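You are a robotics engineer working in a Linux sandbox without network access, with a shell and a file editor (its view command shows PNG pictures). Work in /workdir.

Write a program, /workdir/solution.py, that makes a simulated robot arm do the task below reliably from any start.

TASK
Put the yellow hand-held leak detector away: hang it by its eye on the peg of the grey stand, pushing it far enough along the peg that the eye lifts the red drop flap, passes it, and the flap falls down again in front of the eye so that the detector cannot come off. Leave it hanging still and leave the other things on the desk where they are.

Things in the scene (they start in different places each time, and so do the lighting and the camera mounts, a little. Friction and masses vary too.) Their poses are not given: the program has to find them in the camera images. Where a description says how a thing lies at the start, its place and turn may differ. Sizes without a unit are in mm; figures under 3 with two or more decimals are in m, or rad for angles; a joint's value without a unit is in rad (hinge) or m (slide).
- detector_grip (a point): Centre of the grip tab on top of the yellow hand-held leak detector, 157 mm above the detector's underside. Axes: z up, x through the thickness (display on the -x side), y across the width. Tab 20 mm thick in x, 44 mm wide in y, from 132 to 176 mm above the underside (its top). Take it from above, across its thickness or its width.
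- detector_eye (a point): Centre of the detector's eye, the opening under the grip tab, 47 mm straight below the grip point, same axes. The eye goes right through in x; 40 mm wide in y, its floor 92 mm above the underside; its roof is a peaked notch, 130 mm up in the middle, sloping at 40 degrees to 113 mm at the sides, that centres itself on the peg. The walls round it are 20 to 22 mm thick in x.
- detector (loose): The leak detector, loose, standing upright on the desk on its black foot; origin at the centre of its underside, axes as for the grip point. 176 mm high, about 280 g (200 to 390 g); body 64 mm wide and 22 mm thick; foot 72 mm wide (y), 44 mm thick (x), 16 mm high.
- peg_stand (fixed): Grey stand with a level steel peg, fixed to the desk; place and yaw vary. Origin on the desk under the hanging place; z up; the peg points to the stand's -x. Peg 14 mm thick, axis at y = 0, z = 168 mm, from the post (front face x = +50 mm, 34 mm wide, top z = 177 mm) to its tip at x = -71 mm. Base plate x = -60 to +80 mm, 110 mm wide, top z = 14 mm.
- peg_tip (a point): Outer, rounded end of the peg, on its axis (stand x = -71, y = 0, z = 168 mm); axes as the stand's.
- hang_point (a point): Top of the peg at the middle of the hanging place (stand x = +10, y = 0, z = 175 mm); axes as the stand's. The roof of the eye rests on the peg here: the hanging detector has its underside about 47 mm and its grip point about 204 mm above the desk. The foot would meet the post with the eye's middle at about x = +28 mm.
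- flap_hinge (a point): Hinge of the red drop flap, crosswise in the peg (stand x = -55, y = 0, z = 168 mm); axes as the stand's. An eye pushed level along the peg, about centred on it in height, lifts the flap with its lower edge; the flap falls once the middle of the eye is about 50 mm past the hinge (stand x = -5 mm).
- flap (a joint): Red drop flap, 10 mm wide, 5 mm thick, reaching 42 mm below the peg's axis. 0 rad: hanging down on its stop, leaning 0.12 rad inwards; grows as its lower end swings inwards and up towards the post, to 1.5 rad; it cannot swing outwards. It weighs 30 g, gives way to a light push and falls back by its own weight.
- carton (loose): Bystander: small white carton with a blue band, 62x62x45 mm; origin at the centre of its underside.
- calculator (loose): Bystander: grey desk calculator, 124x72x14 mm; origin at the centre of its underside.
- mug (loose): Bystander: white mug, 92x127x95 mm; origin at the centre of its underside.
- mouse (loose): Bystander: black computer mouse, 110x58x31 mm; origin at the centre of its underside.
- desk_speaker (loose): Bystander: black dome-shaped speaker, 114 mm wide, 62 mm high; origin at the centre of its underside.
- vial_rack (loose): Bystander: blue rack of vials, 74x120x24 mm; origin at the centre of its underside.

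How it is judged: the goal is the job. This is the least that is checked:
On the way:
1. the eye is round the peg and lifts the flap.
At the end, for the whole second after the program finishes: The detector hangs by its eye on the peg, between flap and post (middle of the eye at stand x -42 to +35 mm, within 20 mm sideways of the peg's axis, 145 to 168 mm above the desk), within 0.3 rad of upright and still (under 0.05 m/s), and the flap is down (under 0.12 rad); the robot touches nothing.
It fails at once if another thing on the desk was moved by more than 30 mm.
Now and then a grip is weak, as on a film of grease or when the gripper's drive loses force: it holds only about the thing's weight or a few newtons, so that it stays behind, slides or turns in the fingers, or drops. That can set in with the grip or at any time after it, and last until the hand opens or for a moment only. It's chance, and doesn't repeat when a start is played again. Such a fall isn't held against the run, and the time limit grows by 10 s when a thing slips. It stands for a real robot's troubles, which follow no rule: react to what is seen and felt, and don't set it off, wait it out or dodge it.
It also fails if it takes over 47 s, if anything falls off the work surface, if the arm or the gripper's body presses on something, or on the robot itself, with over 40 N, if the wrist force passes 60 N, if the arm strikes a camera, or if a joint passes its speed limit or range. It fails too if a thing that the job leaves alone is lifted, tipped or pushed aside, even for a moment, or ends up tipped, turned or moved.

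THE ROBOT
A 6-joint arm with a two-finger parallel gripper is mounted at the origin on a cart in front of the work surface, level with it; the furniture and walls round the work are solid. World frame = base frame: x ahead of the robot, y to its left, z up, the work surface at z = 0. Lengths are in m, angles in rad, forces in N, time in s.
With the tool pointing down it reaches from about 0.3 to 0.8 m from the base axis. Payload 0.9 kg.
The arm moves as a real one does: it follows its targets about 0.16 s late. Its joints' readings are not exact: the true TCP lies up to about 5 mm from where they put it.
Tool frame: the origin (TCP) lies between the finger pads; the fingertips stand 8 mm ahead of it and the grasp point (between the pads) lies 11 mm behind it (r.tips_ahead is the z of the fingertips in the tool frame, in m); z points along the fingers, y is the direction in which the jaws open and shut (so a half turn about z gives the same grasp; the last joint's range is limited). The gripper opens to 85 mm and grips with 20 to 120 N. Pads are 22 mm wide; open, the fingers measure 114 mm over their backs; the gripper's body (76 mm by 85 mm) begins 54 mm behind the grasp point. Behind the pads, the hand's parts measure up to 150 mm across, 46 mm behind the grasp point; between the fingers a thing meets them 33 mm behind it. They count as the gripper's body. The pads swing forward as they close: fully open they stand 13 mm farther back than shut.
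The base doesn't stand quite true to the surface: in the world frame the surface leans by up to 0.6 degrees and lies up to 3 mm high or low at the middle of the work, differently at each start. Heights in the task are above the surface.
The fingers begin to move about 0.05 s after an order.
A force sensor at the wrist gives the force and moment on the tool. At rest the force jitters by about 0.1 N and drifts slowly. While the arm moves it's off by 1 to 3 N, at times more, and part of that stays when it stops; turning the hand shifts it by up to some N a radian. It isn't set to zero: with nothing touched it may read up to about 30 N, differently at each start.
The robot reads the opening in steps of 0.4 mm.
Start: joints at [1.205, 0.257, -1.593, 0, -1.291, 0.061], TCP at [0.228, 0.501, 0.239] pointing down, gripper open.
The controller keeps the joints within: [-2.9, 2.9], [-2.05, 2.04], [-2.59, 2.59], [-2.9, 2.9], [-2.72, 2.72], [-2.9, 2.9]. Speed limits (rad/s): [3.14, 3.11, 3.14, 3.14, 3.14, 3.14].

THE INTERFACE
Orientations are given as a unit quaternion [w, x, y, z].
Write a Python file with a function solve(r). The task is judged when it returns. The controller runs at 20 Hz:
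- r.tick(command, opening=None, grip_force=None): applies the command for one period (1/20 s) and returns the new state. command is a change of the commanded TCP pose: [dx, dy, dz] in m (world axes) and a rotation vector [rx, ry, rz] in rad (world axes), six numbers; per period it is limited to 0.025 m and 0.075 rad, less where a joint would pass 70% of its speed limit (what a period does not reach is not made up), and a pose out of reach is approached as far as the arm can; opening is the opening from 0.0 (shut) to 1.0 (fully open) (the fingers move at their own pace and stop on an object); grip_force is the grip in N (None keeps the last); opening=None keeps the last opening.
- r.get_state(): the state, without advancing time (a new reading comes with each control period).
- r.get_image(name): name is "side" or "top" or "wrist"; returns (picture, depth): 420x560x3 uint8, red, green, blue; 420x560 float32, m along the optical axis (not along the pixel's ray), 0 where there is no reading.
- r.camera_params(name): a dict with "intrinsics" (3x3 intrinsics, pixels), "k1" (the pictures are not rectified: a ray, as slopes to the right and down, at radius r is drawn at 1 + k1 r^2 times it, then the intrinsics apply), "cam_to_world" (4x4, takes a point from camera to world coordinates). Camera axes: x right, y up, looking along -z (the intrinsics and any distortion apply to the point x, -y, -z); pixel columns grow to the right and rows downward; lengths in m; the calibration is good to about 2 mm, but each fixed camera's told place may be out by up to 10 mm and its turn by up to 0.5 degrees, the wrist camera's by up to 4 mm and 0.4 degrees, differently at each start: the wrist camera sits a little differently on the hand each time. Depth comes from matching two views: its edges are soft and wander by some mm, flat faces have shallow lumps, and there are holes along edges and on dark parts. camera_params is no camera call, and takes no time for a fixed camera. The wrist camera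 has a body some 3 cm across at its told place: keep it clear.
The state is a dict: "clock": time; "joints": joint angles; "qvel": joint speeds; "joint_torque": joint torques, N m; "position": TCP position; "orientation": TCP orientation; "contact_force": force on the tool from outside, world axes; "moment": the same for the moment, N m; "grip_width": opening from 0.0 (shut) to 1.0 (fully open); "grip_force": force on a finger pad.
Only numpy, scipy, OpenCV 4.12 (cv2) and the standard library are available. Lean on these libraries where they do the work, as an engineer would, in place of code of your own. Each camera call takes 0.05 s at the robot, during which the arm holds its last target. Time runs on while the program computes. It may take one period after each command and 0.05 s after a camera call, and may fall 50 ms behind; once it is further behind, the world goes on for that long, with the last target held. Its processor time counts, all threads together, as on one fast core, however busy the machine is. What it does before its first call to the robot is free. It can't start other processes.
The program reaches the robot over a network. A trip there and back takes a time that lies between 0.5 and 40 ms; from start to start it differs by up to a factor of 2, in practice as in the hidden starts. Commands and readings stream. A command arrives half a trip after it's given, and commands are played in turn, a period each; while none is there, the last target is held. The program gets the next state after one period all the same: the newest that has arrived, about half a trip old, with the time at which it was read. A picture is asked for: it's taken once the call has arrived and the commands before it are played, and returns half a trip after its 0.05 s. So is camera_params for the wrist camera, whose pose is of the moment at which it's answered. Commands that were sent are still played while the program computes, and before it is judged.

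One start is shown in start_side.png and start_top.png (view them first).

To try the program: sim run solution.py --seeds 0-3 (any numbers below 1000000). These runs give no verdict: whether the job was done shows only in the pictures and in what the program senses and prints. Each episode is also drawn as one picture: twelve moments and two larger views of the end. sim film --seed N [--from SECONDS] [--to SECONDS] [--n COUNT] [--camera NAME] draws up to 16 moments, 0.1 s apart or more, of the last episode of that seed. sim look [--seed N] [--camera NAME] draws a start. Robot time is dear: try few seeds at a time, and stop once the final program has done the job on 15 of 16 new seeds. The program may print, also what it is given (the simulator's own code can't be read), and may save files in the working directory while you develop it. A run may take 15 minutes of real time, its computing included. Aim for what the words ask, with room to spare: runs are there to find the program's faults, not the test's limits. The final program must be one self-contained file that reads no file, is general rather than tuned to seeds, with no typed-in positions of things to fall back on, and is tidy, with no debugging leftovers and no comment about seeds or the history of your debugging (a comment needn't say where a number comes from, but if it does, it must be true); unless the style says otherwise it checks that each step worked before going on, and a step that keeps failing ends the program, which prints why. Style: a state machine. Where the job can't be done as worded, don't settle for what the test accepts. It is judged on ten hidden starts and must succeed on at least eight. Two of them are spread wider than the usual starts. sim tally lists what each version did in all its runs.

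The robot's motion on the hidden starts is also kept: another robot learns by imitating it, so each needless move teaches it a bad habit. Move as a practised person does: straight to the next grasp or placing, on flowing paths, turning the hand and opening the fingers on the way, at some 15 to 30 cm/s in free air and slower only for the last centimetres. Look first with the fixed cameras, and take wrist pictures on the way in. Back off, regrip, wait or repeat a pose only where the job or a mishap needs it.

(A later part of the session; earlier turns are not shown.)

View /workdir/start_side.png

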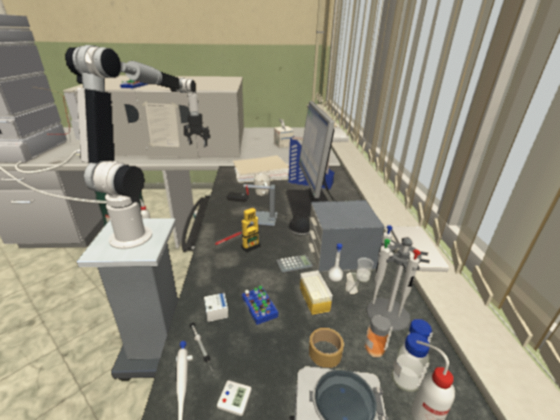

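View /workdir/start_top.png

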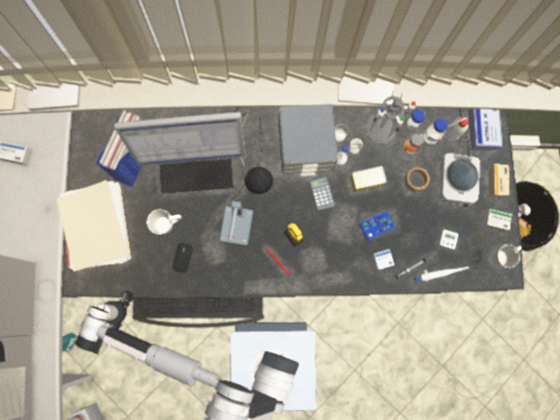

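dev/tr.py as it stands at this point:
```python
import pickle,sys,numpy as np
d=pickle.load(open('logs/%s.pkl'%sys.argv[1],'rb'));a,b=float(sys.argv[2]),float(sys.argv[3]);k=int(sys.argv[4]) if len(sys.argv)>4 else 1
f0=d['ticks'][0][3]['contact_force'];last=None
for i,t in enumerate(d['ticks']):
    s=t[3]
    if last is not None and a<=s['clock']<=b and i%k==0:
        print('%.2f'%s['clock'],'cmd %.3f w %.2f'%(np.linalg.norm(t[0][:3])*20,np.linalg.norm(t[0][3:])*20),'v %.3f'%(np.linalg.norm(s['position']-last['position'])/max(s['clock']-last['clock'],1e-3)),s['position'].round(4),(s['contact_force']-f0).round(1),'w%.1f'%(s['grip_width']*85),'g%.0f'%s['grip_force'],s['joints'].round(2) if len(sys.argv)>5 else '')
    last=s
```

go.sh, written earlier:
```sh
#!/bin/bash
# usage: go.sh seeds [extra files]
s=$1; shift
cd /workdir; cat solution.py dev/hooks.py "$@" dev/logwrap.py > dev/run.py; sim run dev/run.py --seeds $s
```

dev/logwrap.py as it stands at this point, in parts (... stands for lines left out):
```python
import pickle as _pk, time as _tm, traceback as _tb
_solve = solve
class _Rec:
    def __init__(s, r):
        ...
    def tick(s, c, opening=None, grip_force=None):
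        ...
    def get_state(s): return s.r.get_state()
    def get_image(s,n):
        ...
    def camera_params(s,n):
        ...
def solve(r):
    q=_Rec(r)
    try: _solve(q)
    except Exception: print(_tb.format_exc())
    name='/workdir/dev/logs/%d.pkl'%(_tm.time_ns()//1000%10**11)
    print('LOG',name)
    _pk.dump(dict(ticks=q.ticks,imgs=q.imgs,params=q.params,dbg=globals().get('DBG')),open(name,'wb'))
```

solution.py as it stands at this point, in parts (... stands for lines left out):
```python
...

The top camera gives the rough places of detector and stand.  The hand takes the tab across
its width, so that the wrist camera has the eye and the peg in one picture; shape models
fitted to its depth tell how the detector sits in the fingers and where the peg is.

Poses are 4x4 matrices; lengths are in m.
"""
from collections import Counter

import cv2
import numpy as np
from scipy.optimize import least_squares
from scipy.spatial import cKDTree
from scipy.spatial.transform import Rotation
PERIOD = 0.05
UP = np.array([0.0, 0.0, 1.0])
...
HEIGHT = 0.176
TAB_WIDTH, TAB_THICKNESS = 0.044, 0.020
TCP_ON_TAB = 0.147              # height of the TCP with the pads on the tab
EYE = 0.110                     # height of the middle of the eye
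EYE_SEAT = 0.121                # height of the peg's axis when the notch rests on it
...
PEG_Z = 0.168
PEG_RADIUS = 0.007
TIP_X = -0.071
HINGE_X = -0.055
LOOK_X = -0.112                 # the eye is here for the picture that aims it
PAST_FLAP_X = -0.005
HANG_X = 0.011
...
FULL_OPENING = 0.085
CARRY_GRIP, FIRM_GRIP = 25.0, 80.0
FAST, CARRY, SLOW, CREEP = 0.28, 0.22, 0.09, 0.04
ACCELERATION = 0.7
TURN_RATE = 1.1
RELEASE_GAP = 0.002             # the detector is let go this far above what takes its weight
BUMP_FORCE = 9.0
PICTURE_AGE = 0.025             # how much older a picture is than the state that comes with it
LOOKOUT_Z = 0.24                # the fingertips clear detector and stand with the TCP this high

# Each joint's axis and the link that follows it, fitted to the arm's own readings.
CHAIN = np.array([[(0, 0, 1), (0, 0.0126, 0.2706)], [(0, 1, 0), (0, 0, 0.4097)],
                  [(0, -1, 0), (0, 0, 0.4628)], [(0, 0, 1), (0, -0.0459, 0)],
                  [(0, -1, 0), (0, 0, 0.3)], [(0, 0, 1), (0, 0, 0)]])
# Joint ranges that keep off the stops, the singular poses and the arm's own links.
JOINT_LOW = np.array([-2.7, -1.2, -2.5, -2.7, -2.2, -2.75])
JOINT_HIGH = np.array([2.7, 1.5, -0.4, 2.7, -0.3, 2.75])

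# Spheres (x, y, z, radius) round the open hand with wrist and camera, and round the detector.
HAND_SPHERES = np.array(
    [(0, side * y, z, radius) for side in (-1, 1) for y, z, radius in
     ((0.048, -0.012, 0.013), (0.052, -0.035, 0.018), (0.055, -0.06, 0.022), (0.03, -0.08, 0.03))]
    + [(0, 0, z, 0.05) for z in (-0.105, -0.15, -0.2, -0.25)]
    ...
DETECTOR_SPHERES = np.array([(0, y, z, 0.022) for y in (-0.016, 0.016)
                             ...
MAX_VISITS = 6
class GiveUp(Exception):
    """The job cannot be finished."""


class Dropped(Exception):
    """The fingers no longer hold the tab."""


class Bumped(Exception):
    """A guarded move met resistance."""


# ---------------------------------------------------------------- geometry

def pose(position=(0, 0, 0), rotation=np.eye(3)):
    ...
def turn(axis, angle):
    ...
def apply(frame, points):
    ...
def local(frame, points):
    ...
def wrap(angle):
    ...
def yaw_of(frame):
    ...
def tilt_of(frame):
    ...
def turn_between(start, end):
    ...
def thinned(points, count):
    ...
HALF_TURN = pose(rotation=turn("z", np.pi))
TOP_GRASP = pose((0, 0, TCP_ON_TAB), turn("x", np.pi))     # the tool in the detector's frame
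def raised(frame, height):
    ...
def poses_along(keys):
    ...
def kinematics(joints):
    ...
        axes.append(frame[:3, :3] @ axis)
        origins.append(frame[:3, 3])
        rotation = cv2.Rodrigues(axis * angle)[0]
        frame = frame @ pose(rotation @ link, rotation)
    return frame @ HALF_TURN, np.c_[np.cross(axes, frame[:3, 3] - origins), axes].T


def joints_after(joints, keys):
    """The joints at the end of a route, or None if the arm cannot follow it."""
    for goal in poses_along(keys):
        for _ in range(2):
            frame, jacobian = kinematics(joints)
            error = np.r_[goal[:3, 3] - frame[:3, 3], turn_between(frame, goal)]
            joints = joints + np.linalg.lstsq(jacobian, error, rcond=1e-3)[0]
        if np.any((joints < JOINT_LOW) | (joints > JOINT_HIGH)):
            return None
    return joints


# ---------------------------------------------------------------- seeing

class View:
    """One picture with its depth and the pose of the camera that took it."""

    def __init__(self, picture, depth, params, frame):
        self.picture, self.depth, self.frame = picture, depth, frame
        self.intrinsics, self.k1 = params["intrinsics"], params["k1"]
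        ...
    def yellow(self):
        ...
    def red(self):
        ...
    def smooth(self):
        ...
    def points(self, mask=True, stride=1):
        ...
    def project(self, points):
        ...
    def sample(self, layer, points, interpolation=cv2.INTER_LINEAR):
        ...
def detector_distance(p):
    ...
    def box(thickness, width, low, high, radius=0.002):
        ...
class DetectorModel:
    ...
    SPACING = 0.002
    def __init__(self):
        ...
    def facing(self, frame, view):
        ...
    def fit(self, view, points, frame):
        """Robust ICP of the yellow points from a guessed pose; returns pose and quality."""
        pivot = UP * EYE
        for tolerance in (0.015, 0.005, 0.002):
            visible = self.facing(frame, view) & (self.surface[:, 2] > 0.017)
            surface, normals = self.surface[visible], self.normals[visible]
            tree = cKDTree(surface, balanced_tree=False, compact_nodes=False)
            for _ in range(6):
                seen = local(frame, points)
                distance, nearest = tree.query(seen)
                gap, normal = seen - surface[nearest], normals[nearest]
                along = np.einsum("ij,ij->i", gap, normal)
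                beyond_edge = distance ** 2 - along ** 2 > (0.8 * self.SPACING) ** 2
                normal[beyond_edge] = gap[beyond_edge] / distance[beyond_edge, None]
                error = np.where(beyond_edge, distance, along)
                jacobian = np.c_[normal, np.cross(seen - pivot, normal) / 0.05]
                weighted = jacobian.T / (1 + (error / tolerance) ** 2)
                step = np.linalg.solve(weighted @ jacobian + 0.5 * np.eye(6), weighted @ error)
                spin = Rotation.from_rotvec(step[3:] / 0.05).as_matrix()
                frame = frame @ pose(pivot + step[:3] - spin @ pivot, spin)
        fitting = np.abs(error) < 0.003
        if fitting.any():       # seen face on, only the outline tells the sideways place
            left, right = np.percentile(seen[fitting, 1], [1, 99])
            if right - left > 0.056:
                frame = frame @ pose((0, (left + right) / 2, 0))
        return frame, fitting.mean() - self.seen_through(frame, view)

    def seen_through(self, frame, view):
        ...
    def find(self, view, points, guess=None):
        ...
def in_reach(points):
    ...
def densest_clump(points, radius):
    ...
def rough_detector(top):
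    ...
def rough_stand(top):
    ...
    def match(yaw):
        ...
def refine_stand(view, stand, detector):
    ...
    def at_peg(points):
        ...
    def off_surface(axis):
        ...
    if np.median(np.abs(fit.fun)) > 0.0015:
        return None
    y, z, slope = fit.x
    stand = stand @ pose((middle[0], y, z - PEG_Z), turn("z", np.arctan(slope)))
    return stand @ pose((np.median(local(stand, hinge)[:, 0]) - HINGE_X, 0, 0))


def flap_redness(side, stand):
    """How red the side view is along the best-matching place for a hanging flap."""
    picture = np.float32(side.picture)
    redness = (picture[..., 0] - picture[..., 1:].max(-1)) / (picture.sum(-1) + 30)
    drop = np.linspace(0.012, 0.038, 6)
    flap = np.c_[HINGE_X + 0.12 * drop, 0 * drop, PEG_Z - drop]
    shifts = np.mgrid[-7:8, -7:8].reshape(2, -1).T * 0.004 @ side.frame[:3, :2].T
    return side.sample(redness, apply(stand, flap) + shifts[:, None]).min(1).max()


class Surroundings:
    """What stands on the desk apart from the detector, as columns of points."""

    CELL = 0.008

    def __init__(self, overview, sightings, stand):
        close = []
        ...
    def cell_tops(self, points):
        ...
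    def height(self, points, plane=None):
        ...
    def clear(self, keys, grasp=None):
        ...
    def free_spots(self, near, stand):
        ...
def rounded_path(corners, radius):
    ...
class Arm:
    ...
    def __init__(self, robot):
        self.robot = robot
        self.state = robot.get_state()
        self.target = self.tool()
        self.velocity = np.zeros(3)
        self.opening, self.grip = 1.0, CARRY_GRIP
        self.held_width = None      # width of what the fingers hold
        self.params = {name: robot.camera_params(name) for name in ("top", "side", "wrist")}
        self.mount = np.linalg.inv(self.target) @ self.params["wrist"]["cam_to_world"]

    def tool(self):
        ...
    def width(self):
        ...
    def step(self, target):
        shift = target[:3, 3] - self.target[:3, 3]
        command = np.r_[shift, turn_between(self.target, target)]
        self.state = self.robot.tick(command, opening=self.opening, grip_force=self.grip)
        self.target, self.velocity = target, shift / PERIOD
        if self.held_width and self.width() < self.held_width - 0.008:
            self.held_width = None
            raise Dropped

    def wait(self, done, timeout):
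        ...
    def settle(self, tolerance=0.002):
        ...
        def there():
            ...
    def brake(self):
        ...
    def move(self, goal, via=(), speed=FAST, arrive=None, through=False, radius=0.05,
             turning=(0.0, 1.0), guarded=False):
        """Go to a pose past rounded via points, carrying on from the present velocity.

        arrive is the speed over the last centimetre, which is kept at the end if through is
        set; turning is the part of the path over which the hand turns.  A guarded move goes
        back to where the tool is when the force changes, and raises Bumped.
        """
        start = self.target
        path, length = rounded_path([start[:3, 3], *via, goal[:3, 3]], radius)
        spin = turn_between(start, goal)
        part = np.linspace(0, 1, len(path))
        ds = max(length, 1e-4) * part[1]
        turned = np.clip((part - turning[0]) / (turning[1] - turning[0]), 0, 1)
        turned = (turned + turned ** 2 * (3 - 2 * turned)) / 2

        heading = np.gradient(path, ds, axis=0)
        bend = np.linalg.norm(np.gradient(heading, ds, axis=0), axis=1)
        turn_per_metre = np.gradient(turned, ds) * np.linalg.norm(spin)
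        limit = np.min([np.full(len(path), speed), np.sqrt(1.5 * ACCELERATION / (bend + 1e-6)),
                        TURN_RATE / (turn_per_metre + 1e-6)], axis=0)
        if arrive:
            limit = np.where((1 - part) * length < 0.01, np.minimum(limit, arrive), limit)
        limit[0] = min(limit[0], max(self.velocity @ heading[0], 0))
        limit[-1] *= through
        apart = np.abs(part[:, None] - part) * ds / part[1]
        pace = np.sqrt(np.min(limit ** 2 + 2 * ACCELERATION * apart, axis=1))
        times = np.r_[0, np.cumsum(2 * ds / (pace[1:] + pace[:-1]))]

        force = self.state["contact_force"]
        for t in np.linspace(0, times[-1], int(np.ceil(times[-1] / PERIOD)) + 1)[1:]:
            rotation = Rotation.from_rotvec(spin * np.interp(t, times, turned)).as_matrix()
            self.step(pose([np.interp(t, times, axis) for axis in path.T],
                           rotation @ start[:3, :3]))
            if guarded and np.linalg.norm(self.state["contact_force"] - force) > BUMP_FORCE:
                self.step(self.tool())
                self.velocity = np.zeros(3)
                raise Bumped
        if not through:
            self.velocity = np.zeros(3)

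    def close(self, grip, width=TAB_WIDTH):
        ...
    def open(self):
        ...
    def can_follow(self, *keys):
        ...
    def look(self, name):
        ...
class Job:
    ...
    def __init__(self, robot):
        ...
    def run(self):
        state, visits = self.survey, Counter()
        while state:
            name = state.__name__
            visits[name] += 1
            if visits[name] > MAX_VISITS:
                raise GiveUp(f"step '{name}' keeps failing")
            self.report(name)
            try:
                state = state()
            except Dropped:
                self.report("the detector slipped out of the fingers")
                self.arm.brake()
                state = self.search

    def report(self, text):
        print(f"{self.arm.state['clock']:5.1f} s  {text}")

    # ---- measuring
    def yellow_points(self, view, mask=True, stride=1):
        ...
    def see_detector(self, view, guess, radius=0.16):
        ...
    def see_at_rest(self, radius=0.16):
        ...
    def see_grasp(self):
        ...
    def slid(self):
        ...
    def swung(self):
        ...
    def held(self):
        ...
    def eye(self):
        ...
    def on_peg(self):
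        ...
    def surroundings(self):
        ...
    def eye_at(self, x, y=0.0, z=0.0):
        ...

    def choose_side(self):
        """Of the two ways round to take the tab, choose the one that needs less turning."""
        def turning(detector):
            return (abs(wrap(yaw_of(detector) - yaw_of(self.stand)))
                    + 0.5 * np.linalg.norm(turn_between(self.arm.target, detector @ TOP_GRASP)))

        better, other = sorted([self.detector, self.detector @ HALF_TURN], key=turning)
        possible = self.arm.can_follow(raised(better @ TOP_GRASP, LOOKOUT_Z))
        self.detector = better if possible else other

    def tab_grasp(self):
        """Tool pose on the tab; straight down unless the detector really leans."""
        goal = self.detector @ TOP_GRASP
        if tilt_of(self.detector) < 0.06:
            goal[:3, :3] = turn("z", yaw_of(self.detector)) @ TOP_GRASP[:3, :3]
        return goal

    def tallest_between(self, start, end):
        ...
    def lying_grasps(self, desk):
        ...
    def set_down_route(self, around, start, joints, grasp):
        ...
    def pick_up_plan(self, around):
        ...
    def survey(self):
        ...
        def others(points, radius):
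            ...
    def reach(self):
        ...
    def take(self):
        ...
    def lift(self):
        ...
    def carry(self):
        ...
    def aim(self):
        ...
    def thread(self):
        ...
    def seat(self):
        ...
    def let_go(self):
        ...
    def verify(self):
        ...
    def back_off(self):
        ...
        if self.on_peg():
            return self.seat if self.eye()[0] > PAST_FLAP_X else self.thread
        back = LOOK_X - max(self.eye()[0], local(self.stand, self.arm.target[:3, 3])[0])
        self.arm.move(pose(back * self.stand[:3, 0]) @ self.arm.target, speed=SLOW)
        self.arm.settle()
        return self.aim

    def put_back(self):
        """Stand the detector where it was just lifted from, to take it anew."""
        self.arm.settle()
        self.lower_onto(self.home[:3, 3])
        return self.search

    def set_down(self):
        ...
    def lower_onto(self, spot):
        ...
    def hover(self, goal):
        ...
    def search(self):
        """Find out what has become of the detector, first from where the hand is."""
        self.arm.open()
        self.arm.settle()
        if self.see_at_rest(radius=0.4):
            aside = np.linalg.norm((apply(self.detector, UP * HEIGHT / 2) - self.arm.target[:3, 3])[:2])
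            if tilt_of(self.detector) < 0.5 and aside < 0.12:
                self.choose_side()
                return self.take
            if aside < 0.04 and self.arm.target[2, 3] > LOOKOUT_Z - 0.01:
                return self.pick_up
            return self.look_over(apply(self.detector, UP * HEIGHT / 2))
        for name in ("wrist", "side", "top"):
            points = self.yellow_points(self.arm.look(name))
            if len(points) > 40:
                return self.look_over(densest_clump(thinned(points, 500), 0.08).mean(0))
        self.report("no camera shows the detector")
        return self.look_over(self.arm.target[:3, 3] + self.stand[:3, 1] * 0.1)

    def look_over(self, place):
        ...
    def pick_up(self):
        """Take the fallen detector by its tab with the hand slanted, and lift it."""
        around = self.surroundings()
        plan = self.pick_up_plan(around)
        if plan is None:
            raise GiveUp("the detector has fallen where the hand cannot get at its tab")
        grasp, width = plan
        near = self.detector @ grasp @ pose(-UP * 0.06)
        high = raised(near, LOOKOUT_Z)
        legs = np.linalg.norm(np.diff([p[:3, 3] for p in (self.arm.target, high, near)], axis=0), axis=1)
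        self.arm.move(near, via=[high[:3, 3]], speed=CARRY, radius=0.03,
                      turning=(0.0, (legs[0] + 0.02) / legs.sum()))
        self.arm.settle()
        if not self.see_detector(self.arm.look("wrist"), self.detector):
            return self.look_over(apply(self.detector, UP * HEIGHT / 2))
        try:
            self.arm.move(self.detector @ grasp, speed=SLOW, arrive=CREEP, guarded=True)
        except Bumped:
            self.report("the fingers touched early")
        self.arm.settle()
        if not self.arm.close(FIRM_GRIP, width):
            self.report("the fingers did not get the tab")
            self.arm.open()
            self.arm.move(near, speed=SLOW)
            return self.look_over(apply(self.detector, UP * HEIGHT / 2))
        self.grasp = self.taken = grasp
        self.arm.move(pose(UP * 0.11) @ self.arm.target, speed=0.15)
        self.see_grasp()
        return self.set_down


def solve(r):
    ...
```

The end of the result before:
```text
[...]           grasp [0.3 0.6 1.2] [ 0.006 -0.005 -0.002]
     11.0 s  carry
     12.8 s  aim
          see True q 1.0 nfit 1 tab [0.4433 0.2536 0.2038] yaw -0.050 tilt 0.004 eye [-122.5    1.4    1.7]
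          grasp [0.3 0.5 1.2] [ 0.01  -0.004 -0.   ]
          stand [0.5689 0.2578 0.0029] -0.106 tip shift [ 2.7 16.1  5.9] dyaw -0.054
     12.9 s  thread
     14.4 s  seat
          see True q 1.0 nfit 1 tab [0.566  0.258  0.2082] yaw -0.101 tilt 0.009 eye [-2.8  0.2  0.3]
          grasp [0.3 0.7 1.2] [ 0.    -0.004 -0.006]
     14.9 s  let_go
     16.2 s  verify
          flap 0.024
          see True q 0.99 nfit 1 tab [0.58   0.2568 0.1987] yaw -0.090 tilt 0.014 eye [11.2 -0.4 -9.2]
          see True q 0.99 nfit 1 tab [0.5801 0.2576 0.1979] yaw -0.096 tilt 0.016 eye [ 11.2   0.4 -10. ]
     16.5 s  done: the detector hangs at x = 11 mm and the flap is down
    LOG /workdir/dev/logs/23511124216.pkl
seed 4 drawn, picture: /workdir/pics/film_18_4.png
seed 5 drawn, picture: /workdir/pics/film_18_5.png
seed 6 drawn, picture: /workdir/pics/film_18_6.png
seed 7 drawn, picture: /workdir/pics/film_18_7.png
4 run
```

```bash
cd /workdir/dev; python tr.py 23536274317 21.9 27.6 2; ls -t logs | head -4; for f in $(ls -t logs | head -4); do python - <<E
import pickle
d=pickle.load(open('logs/$f','rb'));print('$f',d['ticks'][-1][3]['clock'])
E
done; cd ..; sim film --seed 5 --from 9 --to 32.3 --n 16
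```

```bash
cd /workdir; sim film --seed 4 --from 8 --to 23 --n 16; sim look --seed 7 --camera side
```

```text
21.96 cmd 0.000 w 0.00 v 0.021 [0.4802 0.1193 0.1489] [-0.3  0.6  0.3] w85.2 g0 
22.06 cmd 0.000 w 0.00 v 0.004 [0.4806 0.119  0.1485] [0.2 1.  0.2] w78.4 g0 
22.16 cmd 0.000 w 0.00 v 0.002 [0.4807 0.1188 0.1485] [0.1 0.7 0. ] w64.9 g0 
22.26 cmd 0.000 w 0.00 v 0.001 [0.4807 0.1187 0.1484] [ 0.2  0.8 -0. ] w50.3 g0 
22.36 cmd 0.016 w 0.00 v 0.001 [0.4809 0.1187 0.1485] [-0.8  1.9  7.9] w43.5 g28 
22.46 cmd 0.079 w 0.00 v 0.000 [0.4809 0.1187 0.1485] [-0.7  2.   7. ] w43.5 g28 
22.56 cmd 0.139 w 0.00 v 0.009 [0.4803 0.1186 0.1484] [1.4 1.9 0.2] w43.5 g26 
22.66 cmd 0.136 w 0.00 v 0.070 [0.4776 0.1177 0.1525] [-0.3  1.5 -3.8] w43.5 g26 
22.76 cmd 0.114 w 0.00 v 0.151 [0.4788 0.1181 0.166 ] [-1.6  0.4  0. ] w43.2 g26 
22.95 cmd 0.000 w 0.00 v 0.084 [0.4811 0.1188 0.1901] [0.7 0.6 0.1] w32.6 g0 
23.05 cmd 0.000 w 0.00 v 0.012 [0.4809 0.1187 0.1926] [-0.1  0.7  0.3] w18.4 g0 
23.15 cmd 0.000 w 0.00 v 0.003 [0.4805 0.1186 0.1927] [-0.   0.6  0.1] w32.6 g0 
23.25 cmd 0.000 w 0.00 v 0.001 [0.4804 0.1186 0.1928] [-0.1  0.7  0.2] w47.3 g0 
23.35 cmd 0.000 w 0.00 v 0.001 [0.4805 0.1186 0.1929] [0.  0.8 0. ] w61.9 g0 
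23.64 cmd 0.044 w 0.00 v 0.000 [0.4806 0.1184 0.193 ] [-0.1  0.6 -0. ] w85.2 g0 
23.74 cmd 0.113 w 0.01 v 0.005 [0.4807 0.1181 0.193 ] [-0.2  0.5  0.1] w85.2 g0 
23.84 cmd 0.152 w 0.01 v 0.034 [0.4824 0.1181 0.1921] [0.9 0.7 1.6] w85.2 g0 
23.94 cmd 0.092 w 0.00 v 0.126 [0.4828 0.1181 0.1821] [ 0.7  0.1 -0.9] w85.2 g0 
24.04 cmd 0.051 w 0.00 v 0.149 [0.4814 0.1176 0.1672] [2.5 2.3 0.4] w85.2 g0 
24.14 cmd 0.000 w 0.00 v 0.102 [0.4807 0.1173 0.1557] [ 1.5  0.8 -0.4] w85.2 g0 
24.24 cmd 0.000 w 0.00 v 0.044 [0.4805 0.1172 0.1498] [ 0.2  0.9 -0.9] w85.2 g0 
24.34 cmd 0.000 w 0.00 v 0.007 [0.4807 0.1173 0.1485] [ 0.2  0.5 -0.2] w84.4 g0 
24.44 cmd 0.000 w 0.00 v 0.002 [0.4809 0.1174 0.1484] [ 0.   0.7 -0. ] w71.7 g0 
24.54 cmd 0.000 w 0.00 v 0.001 [0.4809 0.1174 0.1483] [-0.2  0.8  0.1] w57.4 g0 
24.64 cmd 0.000 w 0.00 v 0.003 [0.4809 0.1175 0.1483] [-0.9  5.8  2.5] w43.5 g29 
24.74 cmd 0.047 w 0.00 v 0.000 [0.481  0.1175 0.1483] [-0.9  3.   5.4] w43.5 g30 
24.84 cmd 0.111 w 0.00 v 0.002 [0.4809 0.1175 0.1482] [-1.1  3.8  2.5] w43.5 g30 
24.94 cmd 0.143 w 0.00 v 0.042 [0.4787 0.1167 0.1491] [-0.2 -0.2 -4. ] w43.5 g28 
25.04 cmd 0.115 w 0.00 v 0.121 [0.4781 0.1165 0.1585] [ 0.5 -1.2 -4.5] w43.5 g26 
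25.23 cmd 0.000 w 0.00 v 0.141 [0.4807 0.1173 0.186 ] [0.7 1.3 1.1] w40.5 g0 
25.33 cmd 0.000 w 0.00 v 0.039 [0.4814 0.1175 0.1921] [ 0.3  0.4 -0.1] w24.8 g0 
25.43 cmd 0.000 w 0.00 v 0.006 [0.4808 0.1174 0.1927] [-0.1  0.5 -0.2] w25.1 g0 
25.53 cmd 0.000 w 0.00 v 0.001 [0.4806 0.1173 0.1928] [-0.1  0.3 -0.2] w39.8 g0 
25.63 cmd 0.000 w 0.00 v 0.001 [0.4806 0.1173 0.1928] [-0.1  0.5 -0.1] w54.8 g0 
25.92 cmd 0.014 w 0.00 v 0.000 [0.4807 0.1173 0.193 ] [-0.   0.6 -0. ] w84.8 g0 
26.02 cmd 0.082 w 0.01 v 0.000 [0.4807 0.1173 0.193 ] [-0.   0.6 -0.1] w85.2 g0 
26.12 cmd 0.146 w 0.03 v 0.010 [0.4812 0.1175 0.1929] [-0.7  0.5  1.4] w85.2 g0 
26.22 cmd 0.116 w 0.00 v 0.083 [0.4829 0.118  0.1874] [-0.8  1.3  0.7] w85.2 g0 
26.32 cmd 0.080 w 0.00 v 0.150 [0.4819 0.1174 0.1735] [-1.7  0.3 -0.6] w85.2 g0 
26.42 cmd 0.016 w 0.00 v 0.123 [0.4808 0.117  0.1602] [-0.6  0.5 -0.3] w85.2 g0 
26.52 cmd 0.000 w 0.00 v 0.070 [0.4804 0.1168 0.1518] [-0.9  0.2 -0.6] w85.2 g0 
26.62 cmd 0.000 w 0.00 v 0.019 [0.4804 0.1168 0.1487] [ 0.   0.8 -0. ] w85.2 g0 
26.72 cmd 0.000 w 0.00 v 0.003 [0.4808 0.1169 0.1484] [0.1 0.6 0.2] w78.4 g0 
26.82 cmd 0.000 w 0.00 v 0.001 [0.4808 0.1169 0.1482] [-0.1  0.6 -0. ] w64.9 g0 
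26.92 cmd 0.000 w 0.00 v 0.001 [0.4807 0.1169 0.1482] [-0.2  0.7  0.1] w50.3 g0 
27.02 cmd 0.016 w 0.00 v 0.001 [0.4809 0.1169 0.1482] [-0.7 -0.2  7.2] w43.5 g27 
27.12 cmd 0.079 w 0.00 v 0.000 [0.4809 0.1169 0.1482] [-0.1  0.1  5.7] w43.5 g27 
27.22 cmd 0.139 w 0.00 v 0.005 [0.4806 0.1169 0.1482] [2.1 2.2 2.8] w43.5 g27 
27.32 cmd 0.136 w 0.00 v 0.071 [0.4771 0.1158 0.1519] [-0.5  0.7 -5.8] w43.5 g26 
27.42 cmd 0.114 w 0.00 v 0.155 [0.4785 0.1162 0.1654] [-0.8  1.  -5.2] w43.5 g26 
23536274317.pkl
23513413408.pkl
23511124216.pkl
23313790181.pkl
23536274317.pkl 31.75
23513413408.pkl 16.5333
23511124216.pkl 16.2333
23313790181.pkl 6.625
picture: /workdir/pics/part_0_5.png
```

```text
picture: /workdir/pics/part_1_4.png
picture: /workdir/pics/look_1.png
```

View /workdir/pics/part_0_5.png

View /workdir/pics/part_1_4.png

View /workdir/pics/look_1.png

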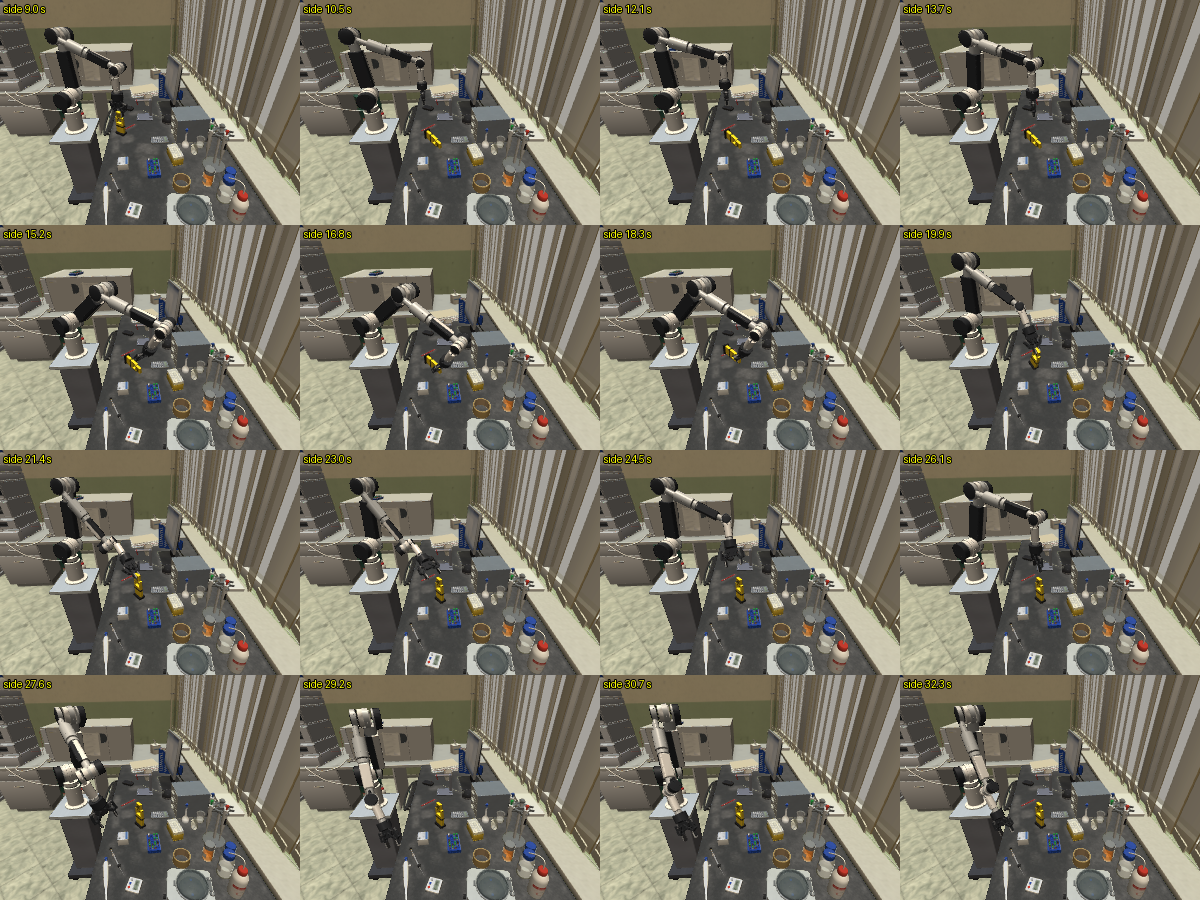

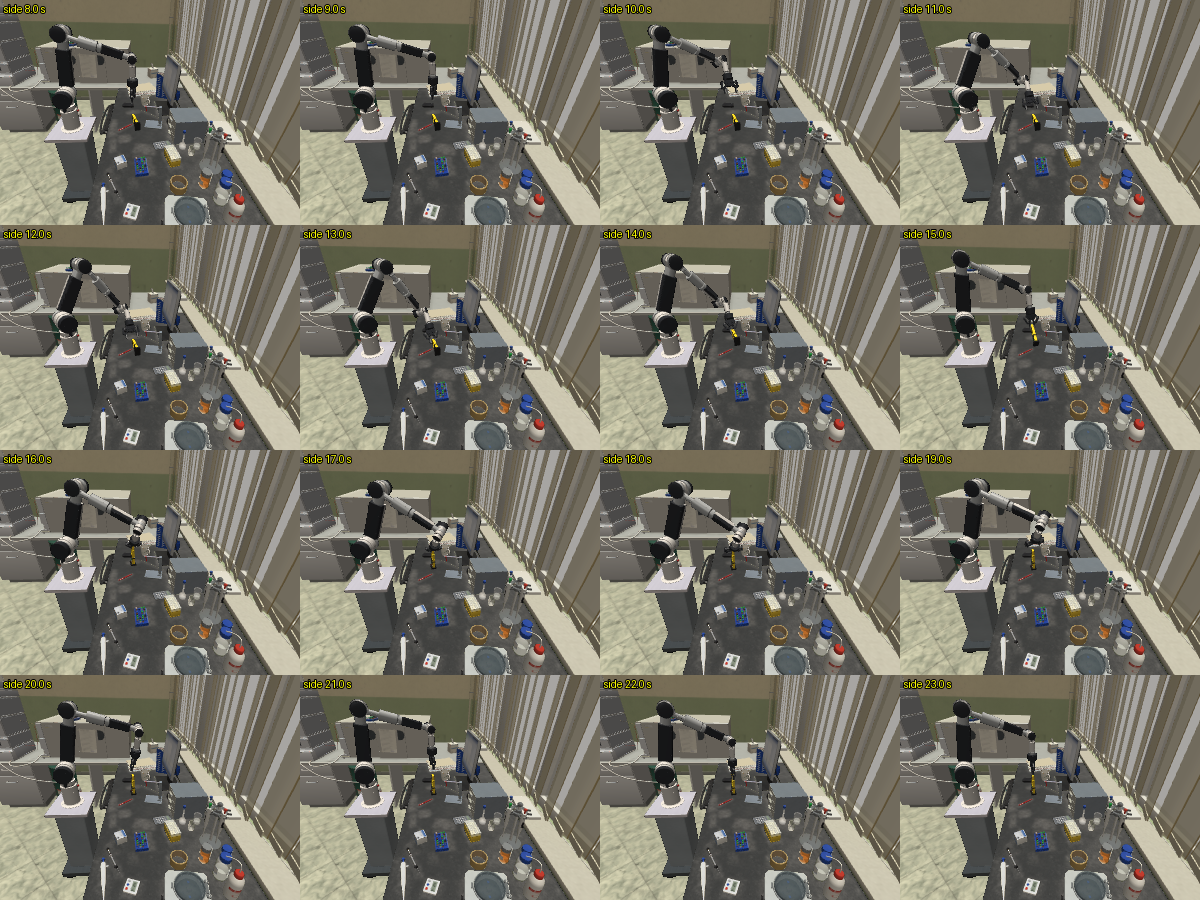

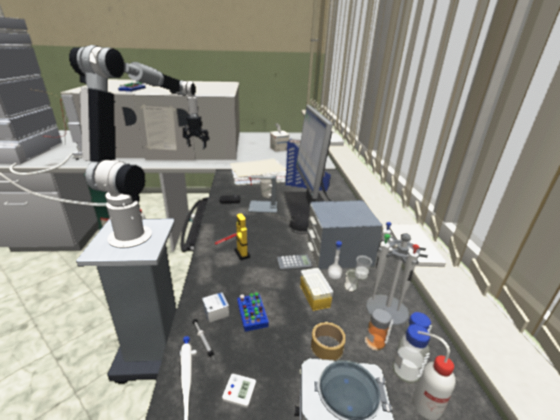

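```bash
cd /workdir/dev; cat > fl.py <<'E'
import sys,pickle,glob,time;sys.path.insert(0,'/workdir')
from solution import *
def contrast(side,stand,shift=7):
    red=np.float32(cv2.cvtColor(side.picture,cv2.COLOR_RGB2LAB)[...,1])
    red=cv2.morphologyEx(red,cv2.MORPH_TOPHAT,np.ones((1,9),np.uint8))
    drop = np.linspace(0.012, 0.036, 6)
    flap = np.c_[HINGE_X + 0.12 * drop, 0 * drop, PEG_Z - drop]
    shifts = np.mgrid[-12:13, -12:13].reshape(2, -1).T * 0.002 @ side.frame[:3, :2].T
    return side.sample(red, apply(stand, flap) + shifts[:, None]).min(1).max()
T=[]
for f in sorted(glob.glob('logs/*.pkl')):
    d=pickle.load(open(f,'rb'));P={n:p for n,p,_ in d['params']}
    V=lambda k:[View(*i[1],P[k],P[k]['cam_to_world']) for i in d['imgs'] if i[0]==k]
    if not V('top'):continue
    st=rough_stand(V('top')[0]);S=V('side');S=[S[0],S[-1]]
    print(f,st[:2,3],[round(float(flap_redness(s,st)),3) for s in S],[round(float(contrast(s,st)),1) for s in S],'elsewhere',[round(float(contrast(S[0],st@pose((x,0,0)))),1) for x in(-.05,.05)])
    u,v,_=S[0].project(apply(st,[0,0,.14]));u,v=int(u),int(v)
    T.append(np.vstack([s.picture[v-25:v+25,u-30:u+30,::-1] for s in S]))
cv2.imwrite('o0.png',cv2.resize(np.hstack(T[-6:]),None,fx=5,fy=5,interpolation=0))
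E
python fl.py
```

View /workdir/dev/o0.png

```text
logs/22945326466.pkl [0.534 0.114] [0.257, 0.255] [29.5, 29.7] elsewhere [1.0, 12.6]
logs/22945500549.pkl [0.606 0.018] [0.201, 0.207] [20.7, 21.7] elsewhere [0.8, 0.7]
logs/22945812819.pkl [0.602 0.034] [0.192, 0.19] [21.6, 22.2] elsewhere [0.4, 0.5]
logs/23258267272.pkl [0.534 0.118] [0.26, 0.26] [29.5, 30.1] elsewhere [1.0, 12.6]
logs/23259350163.pkl [0.598 0.034] [0.19, 0.194] [22.2, 22.6] elsewhere [1.0, 0.5]
logs/23259820646.pkl [0.534 0.03 ] [0.153, 0.149] [14.0, 14.8] elsewhere [0.8, 1.0]
logs/23260234387.pkl [0.606 0.022] [0.208, 0.207] [21.9, 21.8] elsewhere [0.6, 0.5]
logs/23511124216.pkl [0.566 0.258] [0.024, 0.024] [7.0, 7.0] elsewhere [0.6, 0.9]
logs/23513413408.pkl [0.602 0.062] [0.164, 0.168] [15.2, 15.4] elsewhere [0.4, 0.4]
logs/23536274317.pkl [0.622 0.014] [0.171, 0.171] [20.7, 20.4] elsewhere [0.5, 0.7]
```

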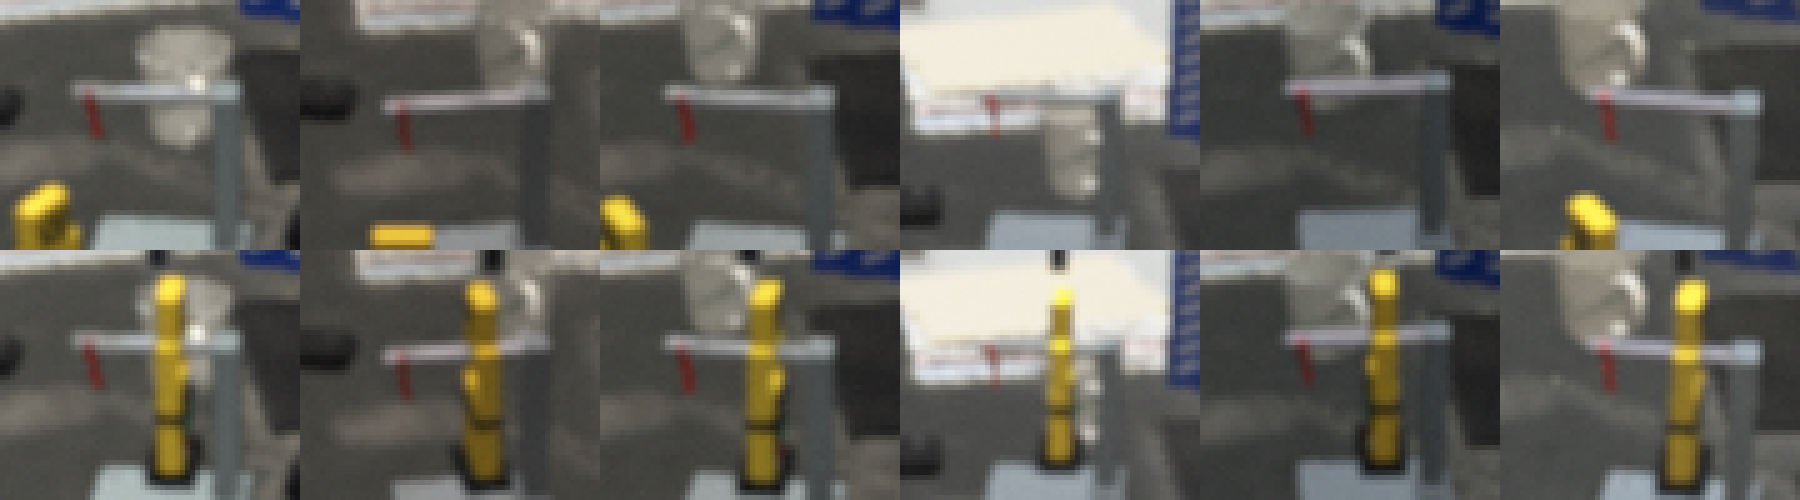

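```bash
cd /workdir; cat > dev/ed.py <<'E'
s=open('/workdir/solution.py').read()
def rep(a,b):
    global s
    assert s.count(a)==1,(s.count(a),a)
    s=s.replace(a,b)
def between(a,b,new):
    global s
    i=s.index(a);j=s.index(b,i);s=s[:i]+new+s[j:]
def save(): open('/workdir/solution.py','w').write(s)
E
python - <<'E'
exec(open('dev/ed.py').read())
between('def flap_redness','class Surroundings','''def flap_redness(side, stand):
    """Contrast of the best thin red line in the side view about where the flap should hang."""
    red = np.float32(cv2.cvtColor(side.picture, cv2.COLOR_RGB2LAB)[..., 1])
    lines = cv2.morphologyEx(red, cv2.MORPH_TOPHAT, np.ones((1, 9), np.uint8))
    drop = np.linspace(0.012, 0.036, 6)
    flap = np.c_[HINGE_X + 0.12 * drop, 0 * drop, PEG_Z - drop]
    shifts = np.mgrid[-14:15, -14:15].reshape(2, -1).T * 0.002 @ side.frame[:3, :2].T
    return side.sample(lines, apply(stand, flap) + shifts[:, None]).min(1).max()


''')
rep('''        if fitting.any():       # seen face on, only the outline tells the sideways place
''','''        sight = local(frame, view.frame[:3, 3]) - pivot
        if fitting.any() and abs(sight[1]) < 0.25 * np.linalg.norm(sight):
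            # With neither side in sight, only the outline tells the sideways place.
''')
rep('2.7, -0.3, 2.75])','2.7, -0.45, 2.75])')
between('def joints_after','# ------','''def joints_after(joints, keys):
    """The joints at the end of a route, or None if the arm cannot follow it."""
    low, high = np.minimum(JOINT_LOW, joints - 0.03), np.maximum(JOINT_HIGH, joints + 0.03)
    for goal in poses_along(keys):
        before = joints
        for _ in range(2):
            frame, jacobian = kinematics(joints)
            error = np.r_[goal[:3, 3] - frame[:3, 3], turn_between(frame, goal)]
            joints = joints + np.linalg.lstsq(jacobian, error, rcond=1e-3)[0]
        if np.any((joints < low) | (joints > high) | (np.abs(joints - before) > 0.32)):
            return None
    return joints


''')
between('        better, other = sorted','    def tab_grasp','''        sides = sorted([self.detector, self.detector @ HALF_TURN], key=turning)
        outward = max(sides, key=lambda side: side[:2, 0] @ side[:2, 3])
        self.detector = sides[0]
        if not self.arm.can_follow(raised(sides[0] @ TOP_GRASP, LOOKOUT_Z)):
            self.detector = outward     # leaves the last joint nearest the middle of its range

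''')
rep('''class Bumped(''','''class Strayed(Exception):
    """The arm does not follow its commands."""


class Bumped(''')
rep('''        self.velocity = np.zeros(3)
        self.opening, self.grip = 1.0''','''        self.velocity = np.zeros(3)
        self.trail = deque([self.target[:3, 3]], maxlen=10)     # the last commanded positions
        self.opening, self.grip = 1.0''')
rep('import Counter','import Counter, deque')
rep('''        self.target, self.velocity = target, shift / PERIOD
''','''        self.target, self.velocity = target, shift / PERIOD
        self.trail.append(target[:3, 3])
''')
rep('''                raise Bumped
''','''                raise Bumped
            if np.linalg.norm(self.state["position"] - np.array(self.trail), axis=1).min() > 0.025:
                self.velocity = np.zeros(3)
                raise Strayed
''')
rep('''                state = self.search

    def report''','''                state = self.search
            except Strayed:
                self.report("the arm has left its path")
                state = self.regain

    def report''')
rep('''    def put_back(self):''','''    def regain(self):
        """Go on from where the arm really is."""
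        self.arm.settle()
        return self.set_down if self.arm.held_width else self.search

    def put_back(self):''')
rep('''        try:
            self.arm.move(self.detector @ grasp, speed=SLOW''','''        try:
            self.arm.move(raised(self.detector @ grasp, planned[2, 3]), speed=SLOW''')
rep('''        near = self.detector @ grasp @ pose(-UP * 0.06)
''','''        planned = self.detector @ grasp
        near = planned @ pose(-UP * 0.06)
''')
rep('''        self.grasp = self.taken = grasp
''','''        self.grasp = self.taken = np.linalg.inv(self.detector) @ self.arm.target
''')
rep('aside < 0.12','aside < 0.15')
save()
E
sed -i 's/flap %.3f/flap %.1f/' dev/hooks.py
cat > dev/f2.py <<'E'
_s0=Job.survey
def survey(s):
    return _s0(s)
import os
_k=len(os.listdir('/workdir/dev/logs'))
E
echo "_force('thread',int(_rng.integers(9,22)),8)" > dev/f2.py
echo "_force('thread',int(_rng.integers(1,5)),8)" > dev/f3.py
dev/go.sh 8-9 dev/drop.py dev/f2.py;  dev/go.sh 10-11 dev/drop.py dev/f3.py
```

```text
seed 8: ran (30.92 s, 0.68 s of it while the program computed)
  peaks (forces smoothed over 0.04 s; joint_speed as a share of its limit): {'wrist_N': 10.3, 'joint_speed': 0.47}
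  printed:
      0.0 s  survey
          flap 16.1
      0.3 s  reach
          see True q 0.98 nfit 1 tab [ 0.6301 -0.2581  0.1455] yaw 1.463 tilt 0.024 eye [ -85.7 -447.9  -59.5]
      4.1 s  take
      5.4 s  lift
          see True q 0.99 nfit 1 tab [ 0.6284 -0.2568  0.1733] yaw 1.458 tilt 0.007 eye [ -97.6 -440.6  -30.2]
          grasp [-0.5 -1.1 -0.4] [-0.001 -0.006  0.005]
      5.9 s  carry
      8.4 s  aim
          see True q 0.99 nfit 1 tab [0.4698 0.155  0.2054] yaw 0.313 tilt 0.007 eye [-120.8    0.3    1.9]
          grasp [-0.5 -1.  -0.5] [-0.006 -0.007  0.007]
          stand [ 0.5789  0.2007 -0.0007] 0.295 tip shift [-3.1 11.2  0.8] dyaw -0.019
      8.5 s  thread
          FORCED thread 10 8
      9.6 s  the detector slipped out of the fingers
      9.6 s  search
          see False q 0.49 nfit 14 tab [0.4698 0.155  0.2054] yaw 0.313 tilt 0.007 eye [-117.5  -11.7    1.1]
          see True q 0.96 nfit 14 tab [0.3304 0.27   0.0112] yaw -0.485 tilt 1.655 eye [-192.7  111.3 -153. ]
          see True q 0.95 nfit 1 tab [0.3318 0.2694 0.011 ] yaw -0.589 tilt 1.658 eye [-191.8  110.2 -153.1]
     12.2 s  search
          see True q 0.93 nfit 1 tab [0.3303 0.2706 0.0116] yaw -0.614 tilt 1.652 eye [-192.7  111.9 -152.7]
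          see True q 0.93 nfit 1 tab [0.3309 0.2705 0.0116] yaw -0.585 tilt 1.654 eye [-192.3  111.6 -152.6]
     12.3 s  pick_up
          see True q 0.99 nfit 1 tab [0.3308 0.2691 0.0122] yaw -0.476 tilt 1.642 eye [-192.7  110.3 -152.5]
          see True q 1.0 nfit 1 tab [0.3307 0.2649 0.1122] yaw -0.252 tilt 1.608 eye [-193.8  106.3  -53.7]
          grasp [-1.1 -1.9  0.6] [0.004 0.033 0.009]
     18.6 s  set_down
          see True q 0.99 nfit 1 tab [0.3232 0.2743 0.1913] yaw 2.605 tilt 0.043 eye [-222.6  143.4  -13. ]
          grasp [-1.1 -1.1  0.7] [-0.01   0.003  0.001]
     23.7 s  the arm has left its path
     23.7 s  regain
     24.4 s  search
          see True q 0.99 nfit 1 tab [0.3249 0.279  0.1457] yaw -0.555 tilt 0.034 eye [-219.2  149.6  -58.6]
          see True q 0.99 nfit 1 tab [0.3249 0.2792 0.1455] yaw -0.558 tilt 0.030 eye [-219.2  149.7  -58.8]
     24.6 s  take
     25.0 s  the arm has left its path
     25.0 s  regain
     25.7 s  search
          see True q 1.0 nfit 1 tab [0.3258 0.2784 0.1453] yaw -0.542 tilt 0.034 eye [-218.8  149.1  -59. ]
          see True q 1.0 nfit 1 tab [0.3258 0.2783 0.1452] yaw -0.563 tilt 0.029 eye [-218.8  148.7  -59.1]
     25.8 s  take
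     26.2 s  the arm has left its path
     26.2 s  regain
     26.9 s  search
          see True q 1.0 nfit 1 tab [0.3242 0.279  0.1451] yaw -0.577 tilt 0.009 eye [-220.8  149.3  -59.2]
          see True q 0.99 nfit 1 tab [0.3241 0.2789 0.1448] yaw -0.584 tilt 0.015 eye [-220.9  149.5  -59.5]
     27.5 s  the arm has left its path
     27.5 s  regain
     28.2 s  search
          see True q 0.98 nfit 1 tab [0.3255 0.281  0.1449] yaw -0.562 tilt 0.016 eye [-219.1  151.2  -59.4]
          see True q 0.96 nfit 1 tab [0.3255 0.2812 0.1449] yaw -0.575 tilt 0.014 eye [-219.   151.3  -59.4]
     28.9 s  the arm has left its path
     28.9 s  regain
     29.6 s  giving up: step 'search' keeps failing
    LOG /workdir/dev/logs/23648200144.pkl
seed 9: ran (16.34 s, 0.25 s of it while the program computed)
  peaks (forces smoothed over 0.04 s; joint_speed as a share of its limit): {'wrist_N': 19.12, 'joint_speed': 0.44}
  printed:
      0.0 s  survey
          flap 15.5
      0.3 s  reach
          see True q 0.98 nfit 1 tab [ 0.5034 -0.2325  0.1457] yaw 1.992 tilt 0.029 eye [-177.6 -217.9  -59.3]
      3.8 s  take
      5.1 s  lift
          see True q 0.99 nfit 1 tab [ 0.5035 -0.23    0.176 ] yaw 1.988 tilt 0.020 eye [-169.5 -208.1  -27.7]
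          grasp [-1.4  1.4 -2. ] [-0.018 -0.003  0.004]
      5.6 s  carry
      7.7 s  aim
          see True q 0.99 nfit 1 tab [ 0.4856 -0.0188  0.2064] yaw 0.317 tilt 0.008 eye [-120.3   -1.5    2.7]
          grasp [-1.4  2.1 -2. ] [-0.024 -0.003  0.001]
          stand [ 5.998e-01  2.090e-02 -1.000e-04] 0.293 tip shift [0.4 2.3 1.2] dyaw -0.021
      7.8 s  thread
          FORCED thread 16 8
      9.2 s  the detector slipped out of the fingers
      9.2 s  search
          see True q 0.99 nfit 1 tab [0.5496 0.0062 0.1947] yaw 0.289 tilt 0.005 eye [-52.1   0.5 -10.2]
          see True q 0.99 nfit 1 tab [0.5499 0.0064 0.1945] yaw 0.286 tilt 0.016 eye [-52.3   0.1 -10.3]
      9.8 s  take
          see True q 0.98 nfit 1 tab [0.5499 0.0058 0.1938] yaw 0.282 tilt 0.018 eye [-52.6   0.3 -11.1]
          grasp [0.8 2.  1.7] [-0.006 -0.018  0.003]
     11.6 s  thread
     11.9 s  the detector met resistance
     11.9 s  back_off
          see True q 0.98 nfit 1 tab [0.5498 0.0055 0.1959] yaw 0.281 tilt 0.024 eye [-52.7   0.4  -8.9]
          grasp [0.8 2.  1.9] [-0.02  -0.016  0.005]
     11.9 s  thread
     12.8 s  seat
          see True q 0.99 nfit 1 tab [0.5972 0.0202 0.2052] yaw 0.299 tilt 0.006 eye [-2.6 -0.1  0.3]
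          grasp [0.8 2.1 1.8] [-0.016 -0.013 -0.001]
     13.4 s  let_go
     14.8 s  verify
          flap 16.5
          see True q 0.99 nfit 1 tab [0.6112 0.0249 0.1943] yaw 0.289 tilt 0.015 eye [ 11.8   0.  -10.6]
          see True q 0.99 nfit 1 tab [0.6115 0.0242 0.1939] yaw 0.286 tilt 0.014 eye [ 11.9  -0.7 -11. ]
     15.0 s  done: the detector hangs at x = 12 mm and the flap is down
    LOG /workdir/dev/logs/23636507117.pkl
seed 8 drawn, picture: /workdir/pics/film_20_8.png
seed 9 drawn, picture: /workdir/pics/film_20_9.png
2 run
seed 10: ran (32.11 s, 0.62 s of it while the program computed)
  peaks (forces smoothed over 0.04 s; joint_speed as a share of its limit): {'wrist_N': 5.54, 'joint_speed': 0.46}
  printed:
      0.0 s  survey
          flap 20.6
      0.3 s  reach
          see True q 0.98 nfit 1 tab [ 0.5373 -0.3695  0.142 ] yaw 1.536 tilt 0.006 eye [  31.  -403.6  -63. ]
      4.3 s  take
      5.6 s  lift
          see True q 0.99 nfit 1 tab [ 0.536  -0.3677  0.1728] yaw 1.529 tilt 0.018 eye [  29.  -381.9  -27.3]
          grasp [-1.  -0.8 -2. ] [-0.014  0.001  0.006]
      6.1 s  carry
      8.6 s  aim
          see True q 0.99 nfit 1 tab [0.4471 0.034  0.2013] yaw -0.154 tilt 0.002 eye [-120.9    0.9    1.3]
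          grasp [-1.  -1.4 -2. ] [-0.013  0.001  0.003]
          stand [ 0.5765  0.0216 -0.0008] -0.145 tip shift [8.7 8.  4.1] dyaw 0.012
      8.7 s  thread
          FORCED thread 1 8
      9.3 s  the detector slipped out of the fingers
      9.3 s  search
          see True q 0.99 nfit 14 tab [0.493  0.2274 0.0326] yaw -0.180 tilt 1.598 eye [-113.6  154.5 -133.6]
          see True q 0.98 nfit 1 tab [0.493  0.2271 0.0329] yaw -0.184 tilt 1.596 eye [-113.8  154.3 -133.4]
     11.4 s  search
          see True q 0.98 nfit 1 tab [0.4922 0.2277 0.0323] yaw -0.180 tilt 1.595 eye [-114.4  154.7 -134. ]
          see True q 0.98 nfit 1 tab [0.4927 0.2276 0.0323] yaw -0.184 tilt 1.595 eye [-114.1  154.7 -133.9]
     11.5 s  pick_up
          see True q 0.94 nfit 1 tab [0.4955 0.2254 0.0294] yaw -0.161 tilt 1.596 eye [-110.2  152.9 -136.9]
          see True q 0.99 nfit 1 tab [0.4959 0.2252 0.1311] yaw -0.145 tilt 1.541 eye [-109.1  152.7  -37.1]
          grasp [-0.1 -1.7  0.7] [-0.056  0.017  0.039]
     17.1 s  set_down
          see True q 1.0 nfit 1 tab [0.4997 0.2139 0.194 ] yaw -0.173 tilt 0.025 eye [-104.7  179.   -10.1]
          grasp [-3.1 -1.4  0.7] [-0.052 -0.008 -0.02 ]
     23.9 s  search
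          see True q 0.98 nfit 1 tab [0.4927 0.2148 0.1474] yaw -0.184 tilt 0.007 eye [-111.1  178.9  -56.8]
          see True q 0.99 nfit 1 tab [0.4927 0.2146 0.1474] yaw -0.190 tilt 0.010 eye [-111.   179.1  -56.7]
     24.1 s  take
     25.4 s  lift
          see True q 0.98 nfit 1 tab [0.4924 0.2148 0.1768] yaw -0.193 tilt 0.010 eye [-111.5  179.   -27.4]
          grasp [ 0.1 -0.7  0.4] [-0.001 -0.009  0.003]
     25.9 s  carry
     27.3 s  aim
          see True q 0.99 nfit 1 tab [0.4561 0.0422 0.2058] yaw -0.137 tilt 0.017 eye [-122.1    2.3    1.6]
          grasp [ 0.1 -2.2  0.4] [ 0.017 -0.009 -0.005]
          stand [ 0.5759  0.0211 -0.0007] -0.146 tip shift [-0.5 -0.6  0.1] dyaw -0.001
     27.4 s  thread
     28.8 s  seat
          see True q 0.99 nfit 1 tab [0.5729 0.0205 0.2046] yaw -0.147 tilt 0.016 eye [-2.8 -0.5  0.3]
          grasp [ 0.1 -0.9  0.5] [ 0.001 -0.011 -0.004]
     29.3 s  let_go
     30.5 s  verify
          flap 20.5
          see True q 0.99 nfit 1 tab [0.5874 0.0193 0.1942] yaw -0.149 tilt 0.015 eye [ 11.3  -0.5 -10.1]
          see True q 0.99 nfit 1 tab [0.5875 0.0198 0.1936] yaw -0.149 tilt 0.012 eye [ 11.4   0.  -10.7]
     30.8 s  done: the detector hangs at x = 11 mm and the flap is down
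    LOG /workdir/dev/logs/23683668766.pkl
seed 11: ran (12.47 s, 0.5 s of it while the program computed)
  peaks (forces smoothed over 0.04 s; joint_speed as a share of its limit): {'wrist_N': 9.03, 'joint_speed': 0.49}
  printed:
      0.0 s  survey
          flap 18.1
      0.3 s  reach
          see True q 0.99 nfit 1 tab [ 0.5035 -0.1465  0.1395] yaw 1.567 tilt 0.030 eye [  61.9 -344.3  -65.5]
      3.5 s  take
      4.8 s  lift
          see True q 0.99 nfit 1 tab [ 0.5045 -0.1457  0.1697] yaw 1.570 tilt 0.014 eye [  38.6 -336.5  -27.8]
          grasp [-0.3  1.7 -2. ] [-0.01  -0.008 -0.003]
      5.3 s  carry
      7.8 s  aim
          see True q 0.99 nfit 1 tab [0.4354 0.222  0.2006] yaw -0.266 tilt 0.003 eye [-122.7    1.     3.1]
          grasp [-0.3  1.2 -2. ] [-0.004 -0.007  0.002]
          stand [ 0.5509  0.201  -0.0072] -0.247 tip shift [-5.9  9.6  0.4] dyaw 0.015
      7.9 s  thread
          FORCED thread 3 8
      8.7 s  the detector slipped out of the fingers
      8.7 s  search
          see True q 0.96 nfit 14 tab [0.5025 0.4179 0.0229] yaw -0.238 tilt 1.611 eye [ -99.6  161.5 -136.5]
          see True q 0.97 nfit 1 tab [0.5027 0.4175 0.0228] yaw -0.242 tilt 1.611 eye [ -99.5  161.2 -136.6]
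     10.8 s  search
          see True q 0.99 nfit 1 tab [0.5018 0.4167 0.0234] yaw -0.241 tilt 1.607 eye [-100.1  160.2 -136.1]
          see True q 0.99 nfit 1 tab [0.5017 0.4162 0.0232] yaw -0.237 tilt 1.609 eye [ -99.9  159.7 -136.2]
     11.0 s  pick_up
     11.0 s  giving up: the detector has fallen where the hand cannot get at its tab
    LOG /workdir/dev/logs/23665267440.pkl
seed 10 drawn, picture: /workdir/pics/film_22_10.png
seed 11 drawn, picture: /workdir/pics/film_22_11.png
2 run
```

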